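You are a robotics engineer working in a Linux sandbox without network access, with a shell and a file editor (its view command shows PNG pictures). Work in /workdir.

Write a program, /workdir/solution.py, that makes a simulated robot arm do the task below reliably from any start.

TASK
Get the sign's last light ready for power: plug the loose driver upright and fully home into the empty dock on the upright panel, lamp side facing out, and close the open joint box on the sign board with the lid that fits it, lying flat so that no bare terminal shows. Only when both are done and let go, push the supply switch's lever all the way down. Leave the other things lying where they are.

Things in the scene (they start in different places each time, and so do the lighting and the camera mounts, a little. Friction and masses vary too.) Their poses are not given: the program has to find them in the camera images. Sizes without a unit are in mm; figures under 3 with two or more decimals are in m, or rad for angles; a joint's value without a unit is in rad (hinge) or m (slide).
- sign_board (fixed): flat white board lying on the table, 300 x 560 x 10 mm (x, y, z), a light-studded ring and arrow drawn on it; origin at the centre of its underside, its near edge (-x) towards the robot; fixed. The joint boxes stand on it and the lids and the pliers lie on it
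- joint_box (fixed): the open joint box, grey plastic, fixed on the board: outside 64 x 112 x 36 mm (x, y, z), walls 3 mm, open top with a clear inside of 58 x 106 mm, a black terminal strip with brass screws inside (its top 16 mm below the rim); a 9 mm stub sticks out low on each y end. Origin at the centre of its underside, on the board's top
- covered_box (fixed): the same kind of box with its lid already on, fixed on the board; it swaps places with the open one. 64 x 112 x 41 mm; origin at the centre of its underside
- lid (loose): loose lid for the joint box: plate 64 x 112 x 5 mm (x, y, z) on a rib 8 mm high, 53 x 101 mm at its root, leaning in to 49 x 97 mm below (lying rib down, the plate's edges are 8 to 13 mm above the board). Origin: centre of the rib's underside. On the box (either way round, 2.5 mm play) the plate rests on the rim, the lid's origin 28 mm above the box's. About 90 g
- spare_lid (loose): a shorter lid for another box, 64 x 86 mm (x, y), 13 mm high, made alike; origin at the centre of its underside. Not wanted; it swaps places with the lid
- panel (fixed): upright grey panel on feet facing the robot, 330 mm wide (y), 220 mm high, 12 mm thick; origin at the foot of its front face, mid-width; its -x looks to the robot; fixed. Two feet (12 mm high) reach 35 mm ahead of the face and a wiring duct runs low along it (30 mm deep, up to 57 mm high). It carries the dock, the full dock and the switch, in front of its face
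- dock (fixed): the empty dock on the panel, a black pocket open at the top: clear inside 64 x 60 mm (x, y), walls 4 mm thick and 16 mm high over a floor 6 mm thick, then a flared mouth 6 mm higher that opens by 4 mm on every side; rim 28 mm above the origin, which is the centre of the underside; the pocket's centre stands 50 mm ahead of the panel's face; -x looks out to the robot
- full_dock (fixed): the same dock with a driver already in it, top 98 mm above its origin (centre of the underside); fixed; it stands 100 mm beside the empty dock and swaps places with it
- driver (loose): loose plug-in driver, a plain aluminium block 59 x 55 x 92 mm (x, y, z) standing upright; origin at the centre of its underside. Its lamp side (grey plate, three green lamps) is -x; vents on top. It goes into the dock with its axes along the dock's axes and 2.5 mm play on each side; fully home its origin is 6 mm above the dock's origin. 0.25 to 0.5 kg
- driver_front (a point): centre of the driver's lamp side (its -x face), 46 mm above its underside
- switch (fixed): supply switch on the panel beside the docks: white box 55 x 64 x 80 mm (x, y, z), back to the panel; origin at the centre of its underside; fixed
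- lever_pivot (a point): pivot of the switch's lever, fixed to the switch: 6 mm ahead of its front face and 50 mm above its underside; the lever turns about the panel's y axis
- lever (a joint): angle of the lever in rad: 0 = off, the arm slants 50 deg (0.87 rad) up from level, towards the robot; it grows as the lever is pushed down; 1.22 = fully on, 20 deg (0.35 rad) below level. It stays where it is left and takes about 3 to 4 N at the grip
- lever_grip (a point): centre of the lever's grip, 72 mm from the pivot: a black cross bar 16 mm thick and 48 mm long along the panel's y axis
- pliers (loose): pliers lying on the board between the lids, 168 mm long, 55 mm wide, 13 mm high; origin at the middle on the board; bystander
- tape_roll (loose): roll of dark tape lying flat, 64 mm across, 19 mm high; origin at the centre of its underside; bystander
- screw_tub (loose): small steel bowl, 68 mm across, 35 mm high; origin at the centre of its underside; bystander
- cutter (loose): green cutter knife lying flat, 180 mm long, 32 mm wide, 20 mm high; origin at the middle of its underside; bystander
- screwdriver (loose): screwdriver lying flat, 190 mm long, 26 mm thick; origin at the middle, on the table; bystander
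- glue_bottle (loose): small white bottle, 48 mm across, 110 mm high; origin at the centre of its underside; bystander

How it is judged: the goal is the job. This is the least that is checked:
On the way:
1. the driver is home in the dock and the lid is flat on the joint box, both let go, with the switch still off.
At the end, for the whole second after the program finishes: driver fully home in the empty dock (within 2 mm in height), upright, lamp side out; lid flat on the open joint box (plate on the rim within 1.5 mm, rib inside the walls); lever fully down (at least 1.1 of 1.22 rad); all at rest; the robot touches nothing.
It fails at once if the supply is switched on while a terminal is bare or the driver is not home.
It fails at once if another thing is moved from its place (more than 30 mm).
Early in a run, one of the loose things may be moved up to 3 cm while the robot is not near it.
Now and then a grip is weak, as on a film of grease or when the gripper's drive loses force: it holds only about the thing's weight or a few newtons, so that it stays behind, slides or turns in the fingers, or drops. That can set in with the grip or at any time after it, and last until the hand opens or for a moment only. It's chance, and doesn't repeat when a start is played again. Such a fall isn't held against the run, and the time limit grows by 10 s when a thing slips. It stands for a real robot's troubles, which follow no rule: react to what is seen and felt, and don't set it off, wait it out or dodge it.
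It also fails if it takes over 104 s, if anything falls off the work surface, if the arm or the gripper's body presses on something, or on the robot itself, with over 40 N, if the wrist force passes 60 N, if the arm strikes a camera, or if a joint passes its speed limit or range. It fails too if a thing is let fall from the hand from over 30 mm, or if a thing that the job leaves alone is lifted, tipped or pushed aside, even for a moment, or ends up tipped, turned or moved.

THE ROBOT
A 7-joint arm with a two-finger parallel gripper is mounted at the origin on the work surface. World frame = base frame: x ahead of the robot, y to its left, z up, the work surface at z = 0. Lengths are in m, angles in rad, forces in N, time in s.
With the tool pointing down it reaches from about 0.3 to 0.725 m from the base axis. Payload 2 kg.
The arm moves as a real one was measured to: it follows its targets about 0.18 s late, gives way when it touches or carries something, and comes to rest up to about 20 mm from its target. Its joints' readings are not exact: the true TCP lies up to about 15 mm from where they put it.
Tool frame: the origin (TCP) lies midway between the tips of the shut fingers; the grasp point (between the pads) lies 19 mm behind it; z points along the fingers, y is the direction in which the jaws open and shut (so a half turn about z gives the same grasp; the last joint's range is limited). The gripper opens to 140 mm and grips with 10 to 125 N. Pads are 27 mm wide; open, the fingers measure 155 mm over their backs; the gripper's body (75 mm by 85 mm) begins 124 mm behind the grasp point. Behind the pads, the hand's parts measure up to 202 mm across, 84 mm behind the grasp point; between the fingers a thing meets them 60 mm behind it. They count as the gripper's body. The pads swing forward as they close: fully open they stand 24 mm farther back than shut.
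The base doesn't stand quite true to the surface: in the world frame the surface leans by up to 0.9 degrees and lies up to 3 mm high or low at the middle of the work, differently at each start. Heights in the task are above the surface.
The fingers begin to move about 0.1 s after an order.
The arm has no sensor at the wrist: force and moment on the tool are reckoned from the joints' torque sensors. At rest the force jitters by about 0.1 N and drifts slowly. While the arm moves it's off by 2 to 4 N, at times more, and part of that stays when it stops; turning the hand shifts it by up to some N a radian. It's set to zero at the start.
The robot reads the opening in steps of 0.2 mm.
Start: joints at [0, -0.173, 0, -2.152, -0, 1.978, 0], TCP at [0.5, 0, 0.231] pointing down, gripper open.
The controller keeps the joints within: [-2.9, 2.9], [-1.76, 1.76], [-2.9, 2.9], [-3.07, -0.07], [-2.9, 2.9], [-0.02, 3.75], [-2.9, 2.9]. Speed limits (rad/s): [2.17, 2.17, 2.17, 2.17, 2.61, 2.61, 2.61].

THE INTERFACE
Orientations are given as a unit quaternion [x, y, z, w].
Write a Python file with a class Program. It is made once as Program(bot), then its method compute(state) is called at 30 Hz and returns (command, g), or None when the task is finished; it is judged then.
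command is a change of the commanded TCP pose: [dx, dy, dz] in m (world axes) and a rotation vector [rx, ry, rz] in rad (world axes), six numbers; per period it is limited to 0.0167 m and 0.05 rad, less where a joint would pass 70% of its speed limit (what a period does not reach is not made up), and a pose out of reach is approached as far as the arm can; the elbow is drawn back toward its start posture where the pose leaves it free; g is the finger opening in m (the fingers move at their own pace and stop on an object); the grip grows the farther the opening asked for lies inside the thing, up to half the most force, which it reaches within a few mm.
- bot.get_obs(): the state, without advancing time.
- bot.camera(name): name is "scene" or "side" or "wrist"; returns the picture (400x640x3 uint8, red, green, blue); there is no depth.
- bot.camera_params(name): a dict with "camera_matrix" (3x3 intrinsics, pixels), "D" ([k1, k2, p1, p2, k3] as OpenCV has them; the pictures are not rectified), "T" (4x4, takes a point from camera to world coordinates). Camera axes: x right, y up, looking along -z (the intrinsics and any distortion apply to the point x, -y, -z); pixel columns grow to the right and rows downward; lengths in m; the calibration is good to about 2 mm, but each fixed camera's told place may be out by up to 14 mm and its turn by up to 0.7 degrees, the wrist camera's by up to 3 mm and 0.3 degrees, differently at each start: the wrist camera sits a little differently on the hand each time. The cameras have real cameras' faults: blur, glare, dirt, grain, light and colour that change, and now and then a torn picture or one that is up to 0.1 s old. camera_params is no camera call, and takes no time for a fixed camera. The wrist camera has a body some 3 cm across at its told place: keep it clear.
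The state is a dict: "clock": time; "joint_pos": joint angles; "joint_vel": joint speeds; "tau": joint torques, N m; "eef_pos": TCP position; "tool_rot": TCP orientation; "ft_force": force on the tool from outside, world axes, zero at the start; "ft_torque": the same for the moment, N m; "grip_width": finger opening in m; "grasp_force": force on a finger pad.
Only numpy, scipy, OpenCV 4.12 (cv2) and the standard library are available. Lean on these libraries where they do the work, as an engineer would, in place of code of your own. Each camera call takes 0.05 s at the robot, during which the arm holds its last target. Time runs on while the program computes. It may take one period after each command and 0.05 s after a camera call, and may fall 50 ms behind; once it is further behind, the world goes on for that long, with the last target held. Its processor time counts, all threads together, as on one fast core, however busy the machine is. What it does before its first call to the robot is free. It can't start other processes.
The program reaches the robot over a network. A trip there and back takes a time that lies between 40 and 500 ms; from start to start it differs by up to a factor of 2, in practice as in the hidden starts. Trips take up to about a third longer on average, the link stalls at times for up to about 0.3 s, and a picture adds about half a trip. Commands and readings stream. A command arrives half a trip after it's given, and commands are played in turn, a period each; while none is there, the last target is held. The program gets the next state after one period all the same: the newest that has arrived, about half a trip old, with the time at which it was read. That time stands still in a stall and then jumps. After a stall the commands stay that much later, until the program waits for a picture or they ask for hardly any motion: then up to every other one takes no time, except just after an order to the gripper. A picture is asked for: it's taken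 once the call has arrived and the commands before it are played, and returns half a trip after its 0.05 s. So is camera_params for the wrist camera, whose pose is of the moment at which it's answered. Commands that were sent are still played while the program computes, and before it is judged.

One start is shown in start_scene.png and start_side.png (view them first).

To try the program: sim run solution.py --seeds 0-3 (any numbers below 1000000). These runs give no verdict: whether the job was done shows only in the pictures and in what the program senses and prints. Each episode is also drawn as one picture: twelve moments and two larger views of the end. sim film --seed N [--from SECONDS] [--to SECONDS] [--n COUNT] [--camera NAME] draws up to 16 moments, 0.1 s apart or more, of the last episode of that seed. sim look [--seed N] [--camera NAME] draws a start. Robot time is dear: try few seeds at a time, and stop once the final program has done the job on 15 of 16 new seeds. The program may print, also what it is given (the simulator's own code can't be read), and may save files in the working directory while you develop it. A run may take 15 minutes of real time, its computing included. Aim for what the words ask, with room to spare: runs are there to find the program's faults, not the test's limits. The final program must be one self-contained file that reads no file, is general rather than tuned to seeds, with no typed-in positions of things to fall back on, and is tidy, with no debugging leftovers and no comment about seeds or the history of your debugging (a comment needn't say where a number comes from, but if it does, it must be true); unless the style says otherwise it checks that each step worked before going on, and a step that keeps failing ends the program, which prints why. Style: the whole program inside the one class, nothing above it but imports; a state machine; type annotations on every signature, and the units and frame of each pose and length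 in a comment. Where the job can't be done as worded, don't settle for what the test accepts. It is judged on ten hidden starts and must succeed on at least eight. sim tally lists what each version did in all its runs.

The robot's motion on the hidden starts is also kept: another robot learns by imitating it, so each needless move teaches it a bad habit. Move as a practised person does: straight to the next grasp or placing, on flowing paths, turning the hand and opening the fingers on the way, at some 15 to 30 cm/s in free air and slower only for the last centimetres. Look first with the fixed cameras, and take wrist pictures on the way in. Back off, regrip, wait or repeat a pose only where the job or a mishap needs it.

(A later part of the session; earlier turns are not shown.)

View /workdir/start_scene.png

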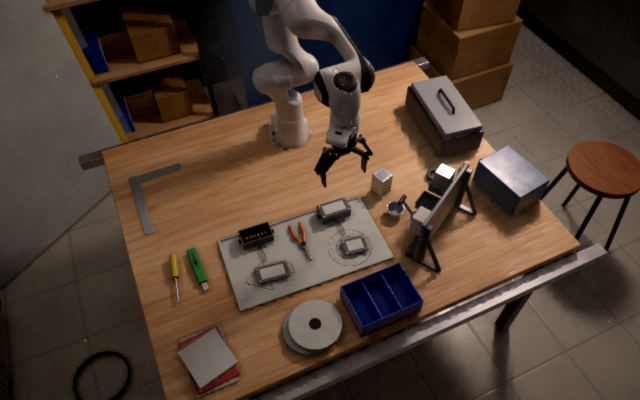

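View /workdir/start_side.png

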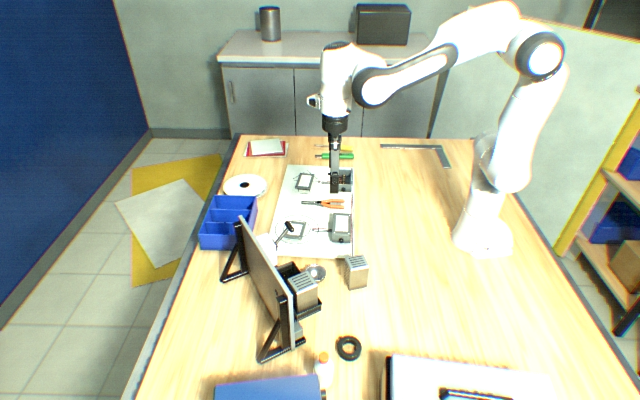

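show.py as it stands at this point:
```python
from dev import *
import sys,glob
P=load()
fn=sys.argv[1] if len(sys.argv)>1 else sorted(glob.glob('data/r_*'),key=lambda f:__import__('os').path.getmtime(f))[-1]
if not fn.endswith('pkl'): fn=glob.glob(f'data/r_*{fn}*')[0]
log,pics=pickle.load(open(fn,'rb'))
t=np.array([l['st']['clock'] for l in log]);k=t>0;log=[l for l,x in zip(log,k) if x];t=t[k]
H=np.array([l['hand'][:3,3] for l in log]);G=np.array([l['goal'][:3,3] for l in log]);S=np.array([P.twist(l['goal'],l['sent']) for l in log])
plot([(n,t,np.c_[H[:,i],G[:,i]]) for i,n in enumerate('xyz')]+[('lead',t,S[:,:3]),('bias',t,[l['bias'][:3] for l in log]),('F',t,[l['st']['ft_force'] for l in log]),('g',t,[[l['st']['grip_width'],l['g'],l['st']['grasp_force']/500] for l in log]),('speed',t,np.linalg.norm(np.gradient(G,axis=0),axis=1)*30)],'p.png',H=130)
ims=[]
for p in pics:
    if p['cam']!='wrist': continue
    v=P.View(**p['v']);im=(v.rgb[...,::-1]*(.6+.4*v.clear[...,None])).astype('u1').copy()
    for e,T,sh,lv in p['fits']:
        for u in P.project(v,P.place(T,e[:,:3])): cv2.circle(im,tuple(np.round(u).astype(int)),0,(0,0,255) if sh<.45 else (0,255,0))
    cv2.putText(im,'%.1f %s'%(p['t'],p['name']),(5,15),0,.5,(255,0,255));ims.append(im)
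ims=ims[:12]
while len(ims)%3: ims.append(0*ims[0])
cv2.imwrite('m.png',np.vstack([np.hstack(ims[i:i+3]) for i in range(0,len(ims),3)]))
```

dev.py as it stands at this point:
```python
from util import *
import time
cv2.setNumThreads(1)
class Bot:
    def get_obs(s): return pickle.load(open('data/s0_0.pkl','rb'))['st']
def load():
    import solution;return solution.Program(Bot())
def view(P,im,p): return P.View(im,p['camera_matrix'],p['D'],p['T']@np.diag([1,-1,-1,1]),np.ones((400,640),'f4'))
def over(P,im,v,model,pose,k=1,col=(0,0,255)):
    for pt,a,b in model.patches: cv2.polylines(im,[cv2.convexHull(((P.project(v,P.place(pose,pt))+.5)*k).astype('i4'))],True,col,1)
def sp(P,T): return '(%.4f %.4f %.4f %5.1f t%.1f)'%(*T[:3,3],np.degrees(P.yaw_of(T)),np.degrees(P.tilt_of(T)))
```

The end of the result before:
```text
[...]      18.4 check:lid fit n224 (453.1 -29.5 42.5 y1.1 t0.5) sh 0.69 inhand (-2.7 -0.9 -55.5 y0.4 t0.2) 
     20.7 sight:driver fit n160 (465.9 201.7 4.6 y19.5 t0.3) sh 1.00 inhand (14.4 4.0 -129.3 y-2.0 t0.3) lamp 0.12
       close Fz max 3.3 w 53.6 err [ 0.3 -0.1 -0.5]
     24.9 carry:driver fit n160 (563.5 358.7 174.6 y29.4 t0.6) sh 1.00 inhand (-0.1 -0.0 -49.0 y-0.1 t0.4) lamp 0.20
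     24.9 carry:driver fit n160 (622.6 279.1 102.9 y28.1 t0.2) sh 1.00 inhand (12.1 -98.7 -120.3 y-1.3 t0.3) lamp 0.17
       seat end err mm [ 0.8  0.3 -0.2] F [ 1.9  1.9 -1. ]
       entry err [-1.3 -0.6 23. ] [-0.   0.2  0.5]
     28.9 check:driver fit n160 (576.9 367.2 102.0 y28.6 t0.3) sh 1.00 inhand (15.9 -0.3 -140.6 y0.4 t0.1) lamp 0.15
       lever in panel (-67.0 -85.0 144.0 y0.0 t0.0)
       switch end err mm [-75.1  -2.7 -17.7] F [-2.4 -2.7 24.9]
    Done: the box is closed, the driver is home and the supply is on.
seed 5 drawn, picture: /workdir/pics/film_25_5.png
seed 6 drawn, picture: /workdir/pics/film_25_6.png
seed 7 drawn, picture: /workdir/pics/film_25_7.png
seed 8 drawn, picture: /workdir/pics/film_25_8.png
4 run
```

```bash
cd /workdir && python3 show.py 220890746; cp p.png p7.png; python3 show.py 220890321; cat > f1.py <<'E'
from dev import *
import sys,glob
P=load()
log,pics=pickle.load(open(glob.glob(f'data/r_*{sys.argv[1]}*')[0],'rb'))
a,b=float(sys.argv[2]),float(sys.argv[3])
for l in log[::int(sys.argv[4]) if len(sys.argv)>4 else 1]:
    s=l['st']
    if a<s['clock']<b: print('%.2f'%s['clock'],l['name'],(l['goal'][:3,3]*1e3).round(1),(l['hand'][:3,3]*1e3).round(1),s['ft_force'].round(1),'%.1f %.0f'%(s['grip_width']*1e3,s['grasp_force']))
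E
python3 f1.py 220890746 23 33 3; python3 f1.py 220890321 5.8 7.5
```

View /workdir/m.png

View /workdir/pics/film_25_8.png

```text
23.17 switch:driver [567.  357.5 244.9] [565.5 358.3 248.6] [-0.8  0.6 -0.2] 90.0 0
23.26 switch:driver [569.7 347.4 245. ] [565.5 358.3 248.6] [-0.7  0.5 -0.4] 90.0 0
23.37 switch:driver [575.  326.8 245.1] [565.5 358.3 248.6] [-1.2  0.5 -0.4] 86.0 0
23.45 switch:driver [581.3 302.7 245.2] [565.7 358.  248.6] [-2.   1.3 -1.1] 65.6 0
23.57 switch:driver [587.7 278.5 245.3] [567.4 354.  247.8] [-2.5  4.  -0.9] 36.3 0
23.66 switch:driver [594.  254.3 245.5] [571.1 343.7 245.6] [0.  3.  1.7] 13.5 0
23.77 switch:driver [600.3 230.2 245.6] [578.7 322.1 243.5] [-1.6  4.1  0.3] 0.0 0
23.86 switch:driver [606.6 206.  245.7] [586.4 298.2 242.9] [-1.2  1.3 -1.4] 0.0 0
23.97 switch:driver [612.7 182.6 245.3] [594.8 268.2 243.5] [-0.7  2.  -0.6] 0.0 0
24.06 switch:driver [617.1 166.1 241.1] [600.8 243.7 244.4] [-2.   1.9  1.1] 0.0 0
24.17 switch:driver [618.6 160.4 231.6] [606.8 216.7 245.3] [-0.2  2.   0.7] 0.0 0
24.27 switch:driver [618.3 159.9 221.9] [611.9 193.2 245.5] [-0.9  2.2  1.1] 0.0 0
24.37 switch:driver [616.3 158.8 214.5] [616.6 172.8 243.9] [-2.1  0.8 -0.2] 0.0 0
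24.47 switch:driver [612.3 156.6 208.3] [620.  159.7 238.6] [-0.5 -1.6  1.7] 0.0 0
24.57 switch:driver [608.  154.3 202.1] [620.7 155.4 229.4] [-1.8  0.6  1.1] 0.0 0
24.66 switch:driver [604.3 152.3 195.3] [619.4 155.9 220.4] [-0.9  0.9  2.5] 0.0 0
24.77 switch:driver [601.2 150.7 188.1] [617.2 156.5 210.8] [0.2 1.7 1.5] 0.0 0
24.87 switch:driver [598.9 149.4 180.6] [614.2 155.7 203.2] [0.8 1.5 0.8] 0.0 0
24.96 switch:driver [597.4 148.6 172.8] [611.  154.2 198.7] [2.  0.9 5.7] 0.0 1
25.05 switch:driver [596.6 148.2 164.9] [609.9 153.6 197.3] [-1.1 -0.   5.5] 0.0 2
25.17 switch:driver [596.6 148.2 157. ] [607.  152.1 193.6] [-0.4  0.8  6. ] 0.0 2
25.27 switch:driver [597.4 148.6 149.1] [603.1 150.  188. ] [-1.6  0.4  7.7] 0.0 3
25.37 switch:driver [598.7 149.3 141.5] [598.9 147.6 180.4] [-2.2 -0.8  8.9] 0.0 3
25.47 switch:driver [599.7 149.9 135.1] [595.1 145.6 171.7] [-4.  -2.3  8.6] 0.0 3
25.56 switch:driver [600.  150.  130.2] [592.7 144.4 163.7] [-4.2 -1.1  7.4] 0.0 3
25.67 switch:driver [600.  150.  125.7] [590.9 143.5 153.9] [-4.4 -1.2  5.4] 0.0 3
25.77 switch:driver [600.  150.  122.1] [590.3 143.3 145.1] [-5.2 -1.9  4.6] 0.0 2
25.86 switch:driver [600.  150.  120.5] [590.5 143.4 137.8] [-3.2 -2.3  3.5] 0.0 2
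25.96 switch:driver [600.  150.  120.2] [591.2 143.9 131.2] [-4.4 -0.9  4. ] 0.0 2
26.07 switch:driver [600.  150.  120.2] [592.1 144.5 125.9] [-3.5 -0.6  3.5] 0.0 2
26.17 switch:driver [600.  150.  120.2] [592.9 145.  122.7] [-6.4 -0.4  8. ] 0.0 5
26.27 switch:driver [600.  150.  120.2] [592.9 144.9 122.7] [-7.  -0.7  6. ] -0.0 4
26.36 switch:driver [600.  150.  120.2] [592.9 144.9 122.7] [-6.6 -0.4  6.7] -0.0 4
26.46 switch:driver [600.  150.  120.5] [592.9 144.9 122.7] [-6.7 -0.5  6.4] -0.0 4
26.56 switch:driver [600.6 150.3 124.3] [592.9 144.9 122.7] [-6.5 -0.6  6.6] -0.0 4
26.67 switch:driver [602.1 151.1 134.3] [592.9 144.9 122.7] [-6.1 -1.1  6.7] -0.0 4
26.77 switch:driver [604.1 152.2 147.8] [592.9 145.  122.7] [-6.  -0.9  6.4] -0.0 4
26.87 switch:driver [606.1 153.3 161.7] [592.9 145.  123. ] [-4.3 -0.8  2.2] -0.0 2
26.97 switch:driver [608.2 154.4 175.5] [594.5 146.1 125.4] [-2.7  0.1 -2.1] 0.0 0
27.06 switch:driver [610.2 155.5 189.3] [598.6 149.2 133. ] [-0.6  0.8 -1.3] 0.0 0
27.17 switch:driver [612.3 156.6 203.1] [602.3 152.3 146.9] [-1.7  1.7 -1.4] 0.0 0
27.27 switch:driver [614.3 157.7 216.9] [604.9 154.1 162.2] [-1.2 -1.5 -0.9] 0.0 0
27.37 switch:driver [616.4 158.8 230.5] [607.  155.3 177.8] [-0.2 -1.1 -1.8] 0.0 0
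27.47 switch:driver [617.9 159.7 241.1] [608.7 156.3 192.6] [-2.1  0.9 -1.4] 0.0 0
27.57 switch:driver [618.6 160.  245.5] [610.4 157.2 206.7] [-1.2  0.5 -0.2] 0.0 0
27.67 switch:driver [618.7 160.1 246. ] [612.1 158.2 220.3] [-0.7 -0.8 -1.1] 0.0 0
27.76 switch:driver [618.7 160.1 246. ] [613.4 159.1 232.1] [-1.2 -0.7 -0.3] 0.0 0
27.86 switch:driver [618.7 160.1 246. ] [614.8 160.  242.3] [-1.   0.7  0.4] 0.0 0
27.97 switch:driver [618.7 160.1 244.7] [615.7 160.4 247.6] [-0.8  0.4  0.4] 0.0 0
28.06 switch:driver [618.7 160.1 237.7] [615.9 160.4 248.4] [-0.4  0.1 -0.4] 0.0 0
28.16 switch:driver [618.7 160.1 226. ] [615.7 160.3 248.3] [-0.8  0.3  0. ] 0.0 0
28.27 switch:driver [618.3 159.9 215.9] [615.7 160.2 248.1] [-0.7  0.4  0.6] 0.0 0
28.37 switch:driver [616.3 158.8 208.6] [615.5 160.  246.5] [-0.8  0.4  0.9] -0.0 0
28.47 switch:driver [612.3 156.6 202.4] [616.5 160.  241.5] [-1.9  0.6  2.6] 0.0 0
28.56 switch:driver [608.  154.3 196.1] [618.7 160.3 232.3] [-0.5  2.4  1.8] 0.0 0
28.67 switch:driver [604.3 152.3 189.4] [619.6 160.1 218.7] [-0.6  1.1  1.3] 0.0 0
28.75 switch:driver [601.3 150.7 182.2] [618.6 159.4 209.5] [-1.   1.3 -0.1] 0.0 0
28.87 switch:driver [598.9 149.5 174.7] [616.4 157.9 199.9] [-0.4  1.  -0.3] 0.0 0
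28.97 switch:driver [597.4 148.6 166.9] [613.6 156.1 193.4] [-0.2  1.3  1. ] 0.0 0
29.06 switch:driver [596.6 148.2 159. ] [610.5 154.3 188.1] [0.7 2.3 1.2] 0.0 0
29.17 switch:driver [596.6 148.2 151. ] [606.7 152.3 181.6] [0.9 0.9 1.2] 0.0 0
29.27 switch:driver [597.4 148.6 143.1] [603.5 150.9 174.9] [-1.1  1.2  1.8] 0.0 0
29.36 switch:driver [598.7 149.3 135.6] [601.4 150.  168. ] [-0.7  0.7  1.9] 0.0 0
29.46 switch:driver [599.7 149.9 129.2] [599.4 149.2 160.2] [0.1 2.1 1.1] 0.0 0
29.56 switch:driver [600.  150.  124.2] [597.9 148.8 152.6] [-1.3  0.5  1.6] 0.0 0
29.66 switch:driver [600.  150.  119.7] [597.6 149.  145. ] [-2.6  0.3  0.9] 0.0 0
29.76 switch:driver [600.  150.  116.1] [598.3 149.4 137.2] [-1.8  0.5  1.7] 0.0 0
29.87 switch:driver [600.  150.  114.5] [599.4 149.9 129.2] [-2.2  0.9 -0.1] 0.0 0
29.97 switch:driver [600.  150.  114.2] [600.2 150.1 123.8] [-6.5  0.1 22.4] 0.0 12
30.06 switch:driver [600.  150.  114.2] [600.7 150.2 124.1] [-3.3  0.7 11.3] -0.0 6
30.16 switch:driver [600.  150.  114.2] [600.7 150.2 124.1] [-4.6  0.9 10.2] -0.0 4
30.26 switch:driver [600.  150.  114.2] [600.7 150.2 124.1] [-4.6  1.3  9.9] -0.0 4
30.35 switch:driver [600.  150.  114.2] [600.7 150.2 124.1] [-4.9  1.   9.3] -0.0 4
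30.46 switch:driver [600.  150.  114.5] [600.7 150.2 124.1] [-4.5  1.2  9.7] -0.0 4
30.55 switch:driver [600.  150.  118.3] [600.7 150.2 124.1] [-4.6  1.3  9.4] -0.0 4
30.66 switch:driver [600.  150.  128.5] [600.7 150.2 124.1] [-4.8  1.3  9.6] -0.0 4
30.77 switch:driver [600.  150.  142.2] [600.7 150.2 124.1] [-4.9  1.3  9.6] -0.0 4
30.87 switch:driver [600.  150.  155.9] [600.7 150.2 124.2] [-4.6  1.3  8.6] -0.0 4
30.96 switch:driver [600.  150.  166.1] [600.7 150.2 124.4] [-3.3  1.5  3.6] -0.0 1
31.07 switch:driver [600.  150.  169.9] [600.6 150.3 126. ] [-1.2  1.2 -0.5] -0.0 0
31.17 switch:driver [600.  150.  170.2] [600.6 150.5 132.8] [ 0.6 -0.2 -2.1] -0.0 0
31.27 switch:driver [600.  150.  170.2] [600.9 150.8 145.1] [-2.2  0.1 -2.1] -0.0 0
31.37 switch:driver [600.  150.  170.2] [601.4 151.1 158.8] [-0.7  1.2 -0.2] -0.0 0
5.83 grasp:lid [ 601.9 -314.7   10.4] [ 600.9 -313.5   11.6] [ 0.2  1.4 -0.1] 136.0 0
5.88 grasp:lid [ 601.9 -314.7   10.4] [ 600.9 -313.5   11.6] [-0.2  1.2  0.2] 136.0 0
5.91 grasp:lid [ 601.9 -314.7   10.4] [ 601.  -313.6   11.6] [-0.2  1.3  0.3] 136.0 0
5.94 grasp:lid [ 601.9 -314.7   10.4] [ 601.1 -313.7   11.6] [-0.1  1.2  0.8] 136.0 0
5.97 grasp:lid [ 601.9 -314.7   10.4] [ 601.1 -313.7   11.6] [-0.   1.1  0.6] 136.0 0
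6.00 grasp:lid [ 601.9 -314.7   10.4] [ 601.2 -313.8   11.6] [-0.4  0.8  0.6] 136.0 0
6.03 grasp:lid [ 601.9 -314.7   10.4] [ 601.2 -313.8   11.6] [-0.3  0.9  0.5] 136.0 0
6.07 grasp:lid [ 601.9 -314.7   10.4] [ 601.3 -313.8   11.6] [-0.3  0.6  0.3] 133.7 0
6.10 grasp:lid [ 601.9 -314.7   10.4] [ 601.3 -313.9   11.6] [-0.2  0.5  0.3] 129.9 0
6.13 grasp:lid [ 601.9 -314.7   10.4] [ 601.3 -313.9   11.5] [0.1 0.4 0.3] 125.9 0
6.17 grasp:lid [ 601.9 -314.7   10.4] [ 601.3 -313.9   11.5] [0.1 0.4 0.3] 122.0 0
6.20 grasp:lid [ 601.9 -314.7   10.4] [ 601.3 -313.9   11.5] [-0.   0.4  0.1] 118.0 0
6.23 grasp:lid [ 601.9 -314.7   10.4] [ 601.3 -313.9   11.5] [0.  0.4 0.1] 114.0 0
6.26 grasp:lid [ 601.9 -314.7   10.4] [ 601.3 -314.    11.5] [-1.   1.1  8.4] 111.6 6
6.30 carry:lid [ 601.9 -314.7   10.4] [ 602.1 -314.3   13. ] [0.2 2.3 1.6] 107.6 71
6.33 carry:lid [ 601.9 -314.7   10.7] [ 602.4 -314.3   13.4] [-0.3  3.5  0.8] 107.6 72
6.37 carry:lid [ 601.9 -314.7   11.3] [ 602.3 -314.3   13.3] [-0.4  2.9 -1. ] 107.6 72
6.40 carry:lid [ 601.9 -314.7   12.5] [ 602.2 -314.1   13. ] [-0.4  2.7  2.7] 107.6 72
6.44 carry:lid [ 601.9 -314.7   14.5] [ 602.2 -314.2   13. ] [0.1 2.6 2.6] 107.6 72
6.47 carry:lid [ 601.9 -314.7   17.2] [ 602.1 -314.2   13. ] [0.1 2.6 2.3] 107.6 72
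6.51 carry:lid [ 601.8 -314.4   20.5] [ 602.1 -314.2   13. ] [0.4 2.3 1.6] 107.6 72
6.53 carry:lid [ 601.6 -313.5   24.1] [ 602.2 -314.2   13. ] [-0.2  2.3  2.3] 107.6 72
6.57 carry:lid [ 601.2 -311.8   27.8] [ 602.2 -314.2   13. ] [-0.2  2.3  2.5] 107.6 72
6.60 carry:lid [ 600.5 -308.9   31.1] [ 602.2 -314.2   12.9] [ 0.3  1.7 -1.4] 110.5 25
6.63 carry:lid [ 599.5 -304.6   33.9] [ 602.1 -314.1   12.9] [ 0.   1.8 -1.1] 111.2 12
6.67 carry:lid [ 598.2 -299.2   36.1] [ 602.1 -314.1   12.8] [-0.   1.8 -1.1] 111.4 9
6.71 carry:lid [ 596.6 -292.6   37.8] [ 602.1 -314.1   12.9] [-0.1  1.9 -1.5] 111.4 9
6.73 carry:lid [ 594.9 -285.2   39.2] [ 602.2 -314.1   13. ] [ 0.1  1.7 -1.7] 111.4 9
6.77 carry:lid [ 593.  -277.4   40.4] [ 602.3 -314.2   13.5] [ 0.5  1.5 -2.4] 111.4 9
6.80 carry:lid [ 591.1 -269.4   41.5] [ 602.3 -314.1   14.5] [ 0.5  1.  -3. ] 111.4 8
6.83 carry:lid [ 589.2 -261.3   42.6] [ 602.2 -313.9   16. ] [ 0.4  1.4 -3.4] 111.4 7
6.86 carry:lid [ 587.3 -253.3   43.7] [ 602.3 -314.    18.4] [ 2.7  0.9 -2.3] 106.6 71
6.89 carry:lid [ 585.3 -245.3   44.7] [ 602.4 -313.5   22.1] [ 1.6  0.6 -2.1] 106.6 67
6.93 recover:lid [ 585.3 -245.3   44.7] [ 602.8 -311.8   26.6] [-1.6 -5.2 -4.7] 104.7 13
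6.97 recover:lid [ 585.3 -245.3   44.7] [ 603.1 -310.4   31. ] [-1.7  0.6 -0.4] 100.2 0
6.99 recover:lid [ 585.3 -245.3   44.7] [ 603.2 -308.9   32.6] [ 0.6 -1.  -0.4] 100.0 0
7.03 recover:lid [ 585.3 -245.3   44.7] [ 602.9 -303.6   36.2] [ 0.2 -0.1 -0.4] 100.0 0
7.07 recover:lid [ 585.3 -245.3   44.7] [ 602.1 -297.9   38.6] [ 0.7 -0.8 -0.8] 100.0 0
7.11 recover:lid [ 585.3 -245.3   44.7] [ 600.7 -289.4   41.1] [ 0.3 -0.5  0.3] 100.0 0
7.13 recover:lid [ 585.3 -245.3   44.8] [ 599.7 -283.7   42.4] [ 0.5 -1.8  0.7] 100.0 0
7.17 recover:lid [ 585.3 -245.3   45. ] [ 598.5 -275.6   43.9] [-0.5 -0.2  0.4] 100.0 0
7.21 recover:lid [ 585.3 -245.3   45.7] [ 596.8 -265.3   45.4] [ 0.7  1.4 -0.6] 104.1 0
7.23 recover:lid [ 585.3 -245.3   46.9] [ 595.9 -259.6   46.1] [-0.1  1.2 -1.2] 109.9 0
7.25 recover:lid [ 585.3 -245.3   48.8] [ 595.3 -256.    46.5] [ 0.7  2.  -1.6] 114.0 0
7.31 recover:lid [ 585.3 -245.3   51.6] [ 593.3 -246.2   47.5] [ 0.2  2.7 -0.3] 128.5 0
7.33 recover:lid [ 585.3 -245.3   55. ] [ 592.5 -243.3   47.8] [-0.   2.2  0.9] 134.2 0
7.36 recover:lid [ 585.3 -245.3   59. ] [ 591.7 -241.2   48. ] [-0.3  0.6  0.9] 135.6 0
7.41 recover:lid [ 585.3 -245.3   63.5] [ 590.2 -239.    48.2] [-0.3 -0.1  1.5] 136.0 0
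7.43 recover:lid [ 585.3 -245.3   68. ] [ 589.4 -238.6   48.2] [0.4 1.  1.1] 136.0 0
7.47 recover:lid [ 585.4 -245.6   72.6] [ 588.3 -238.7   48.1] [0.6 2.2 0.5] 136.0 0
```

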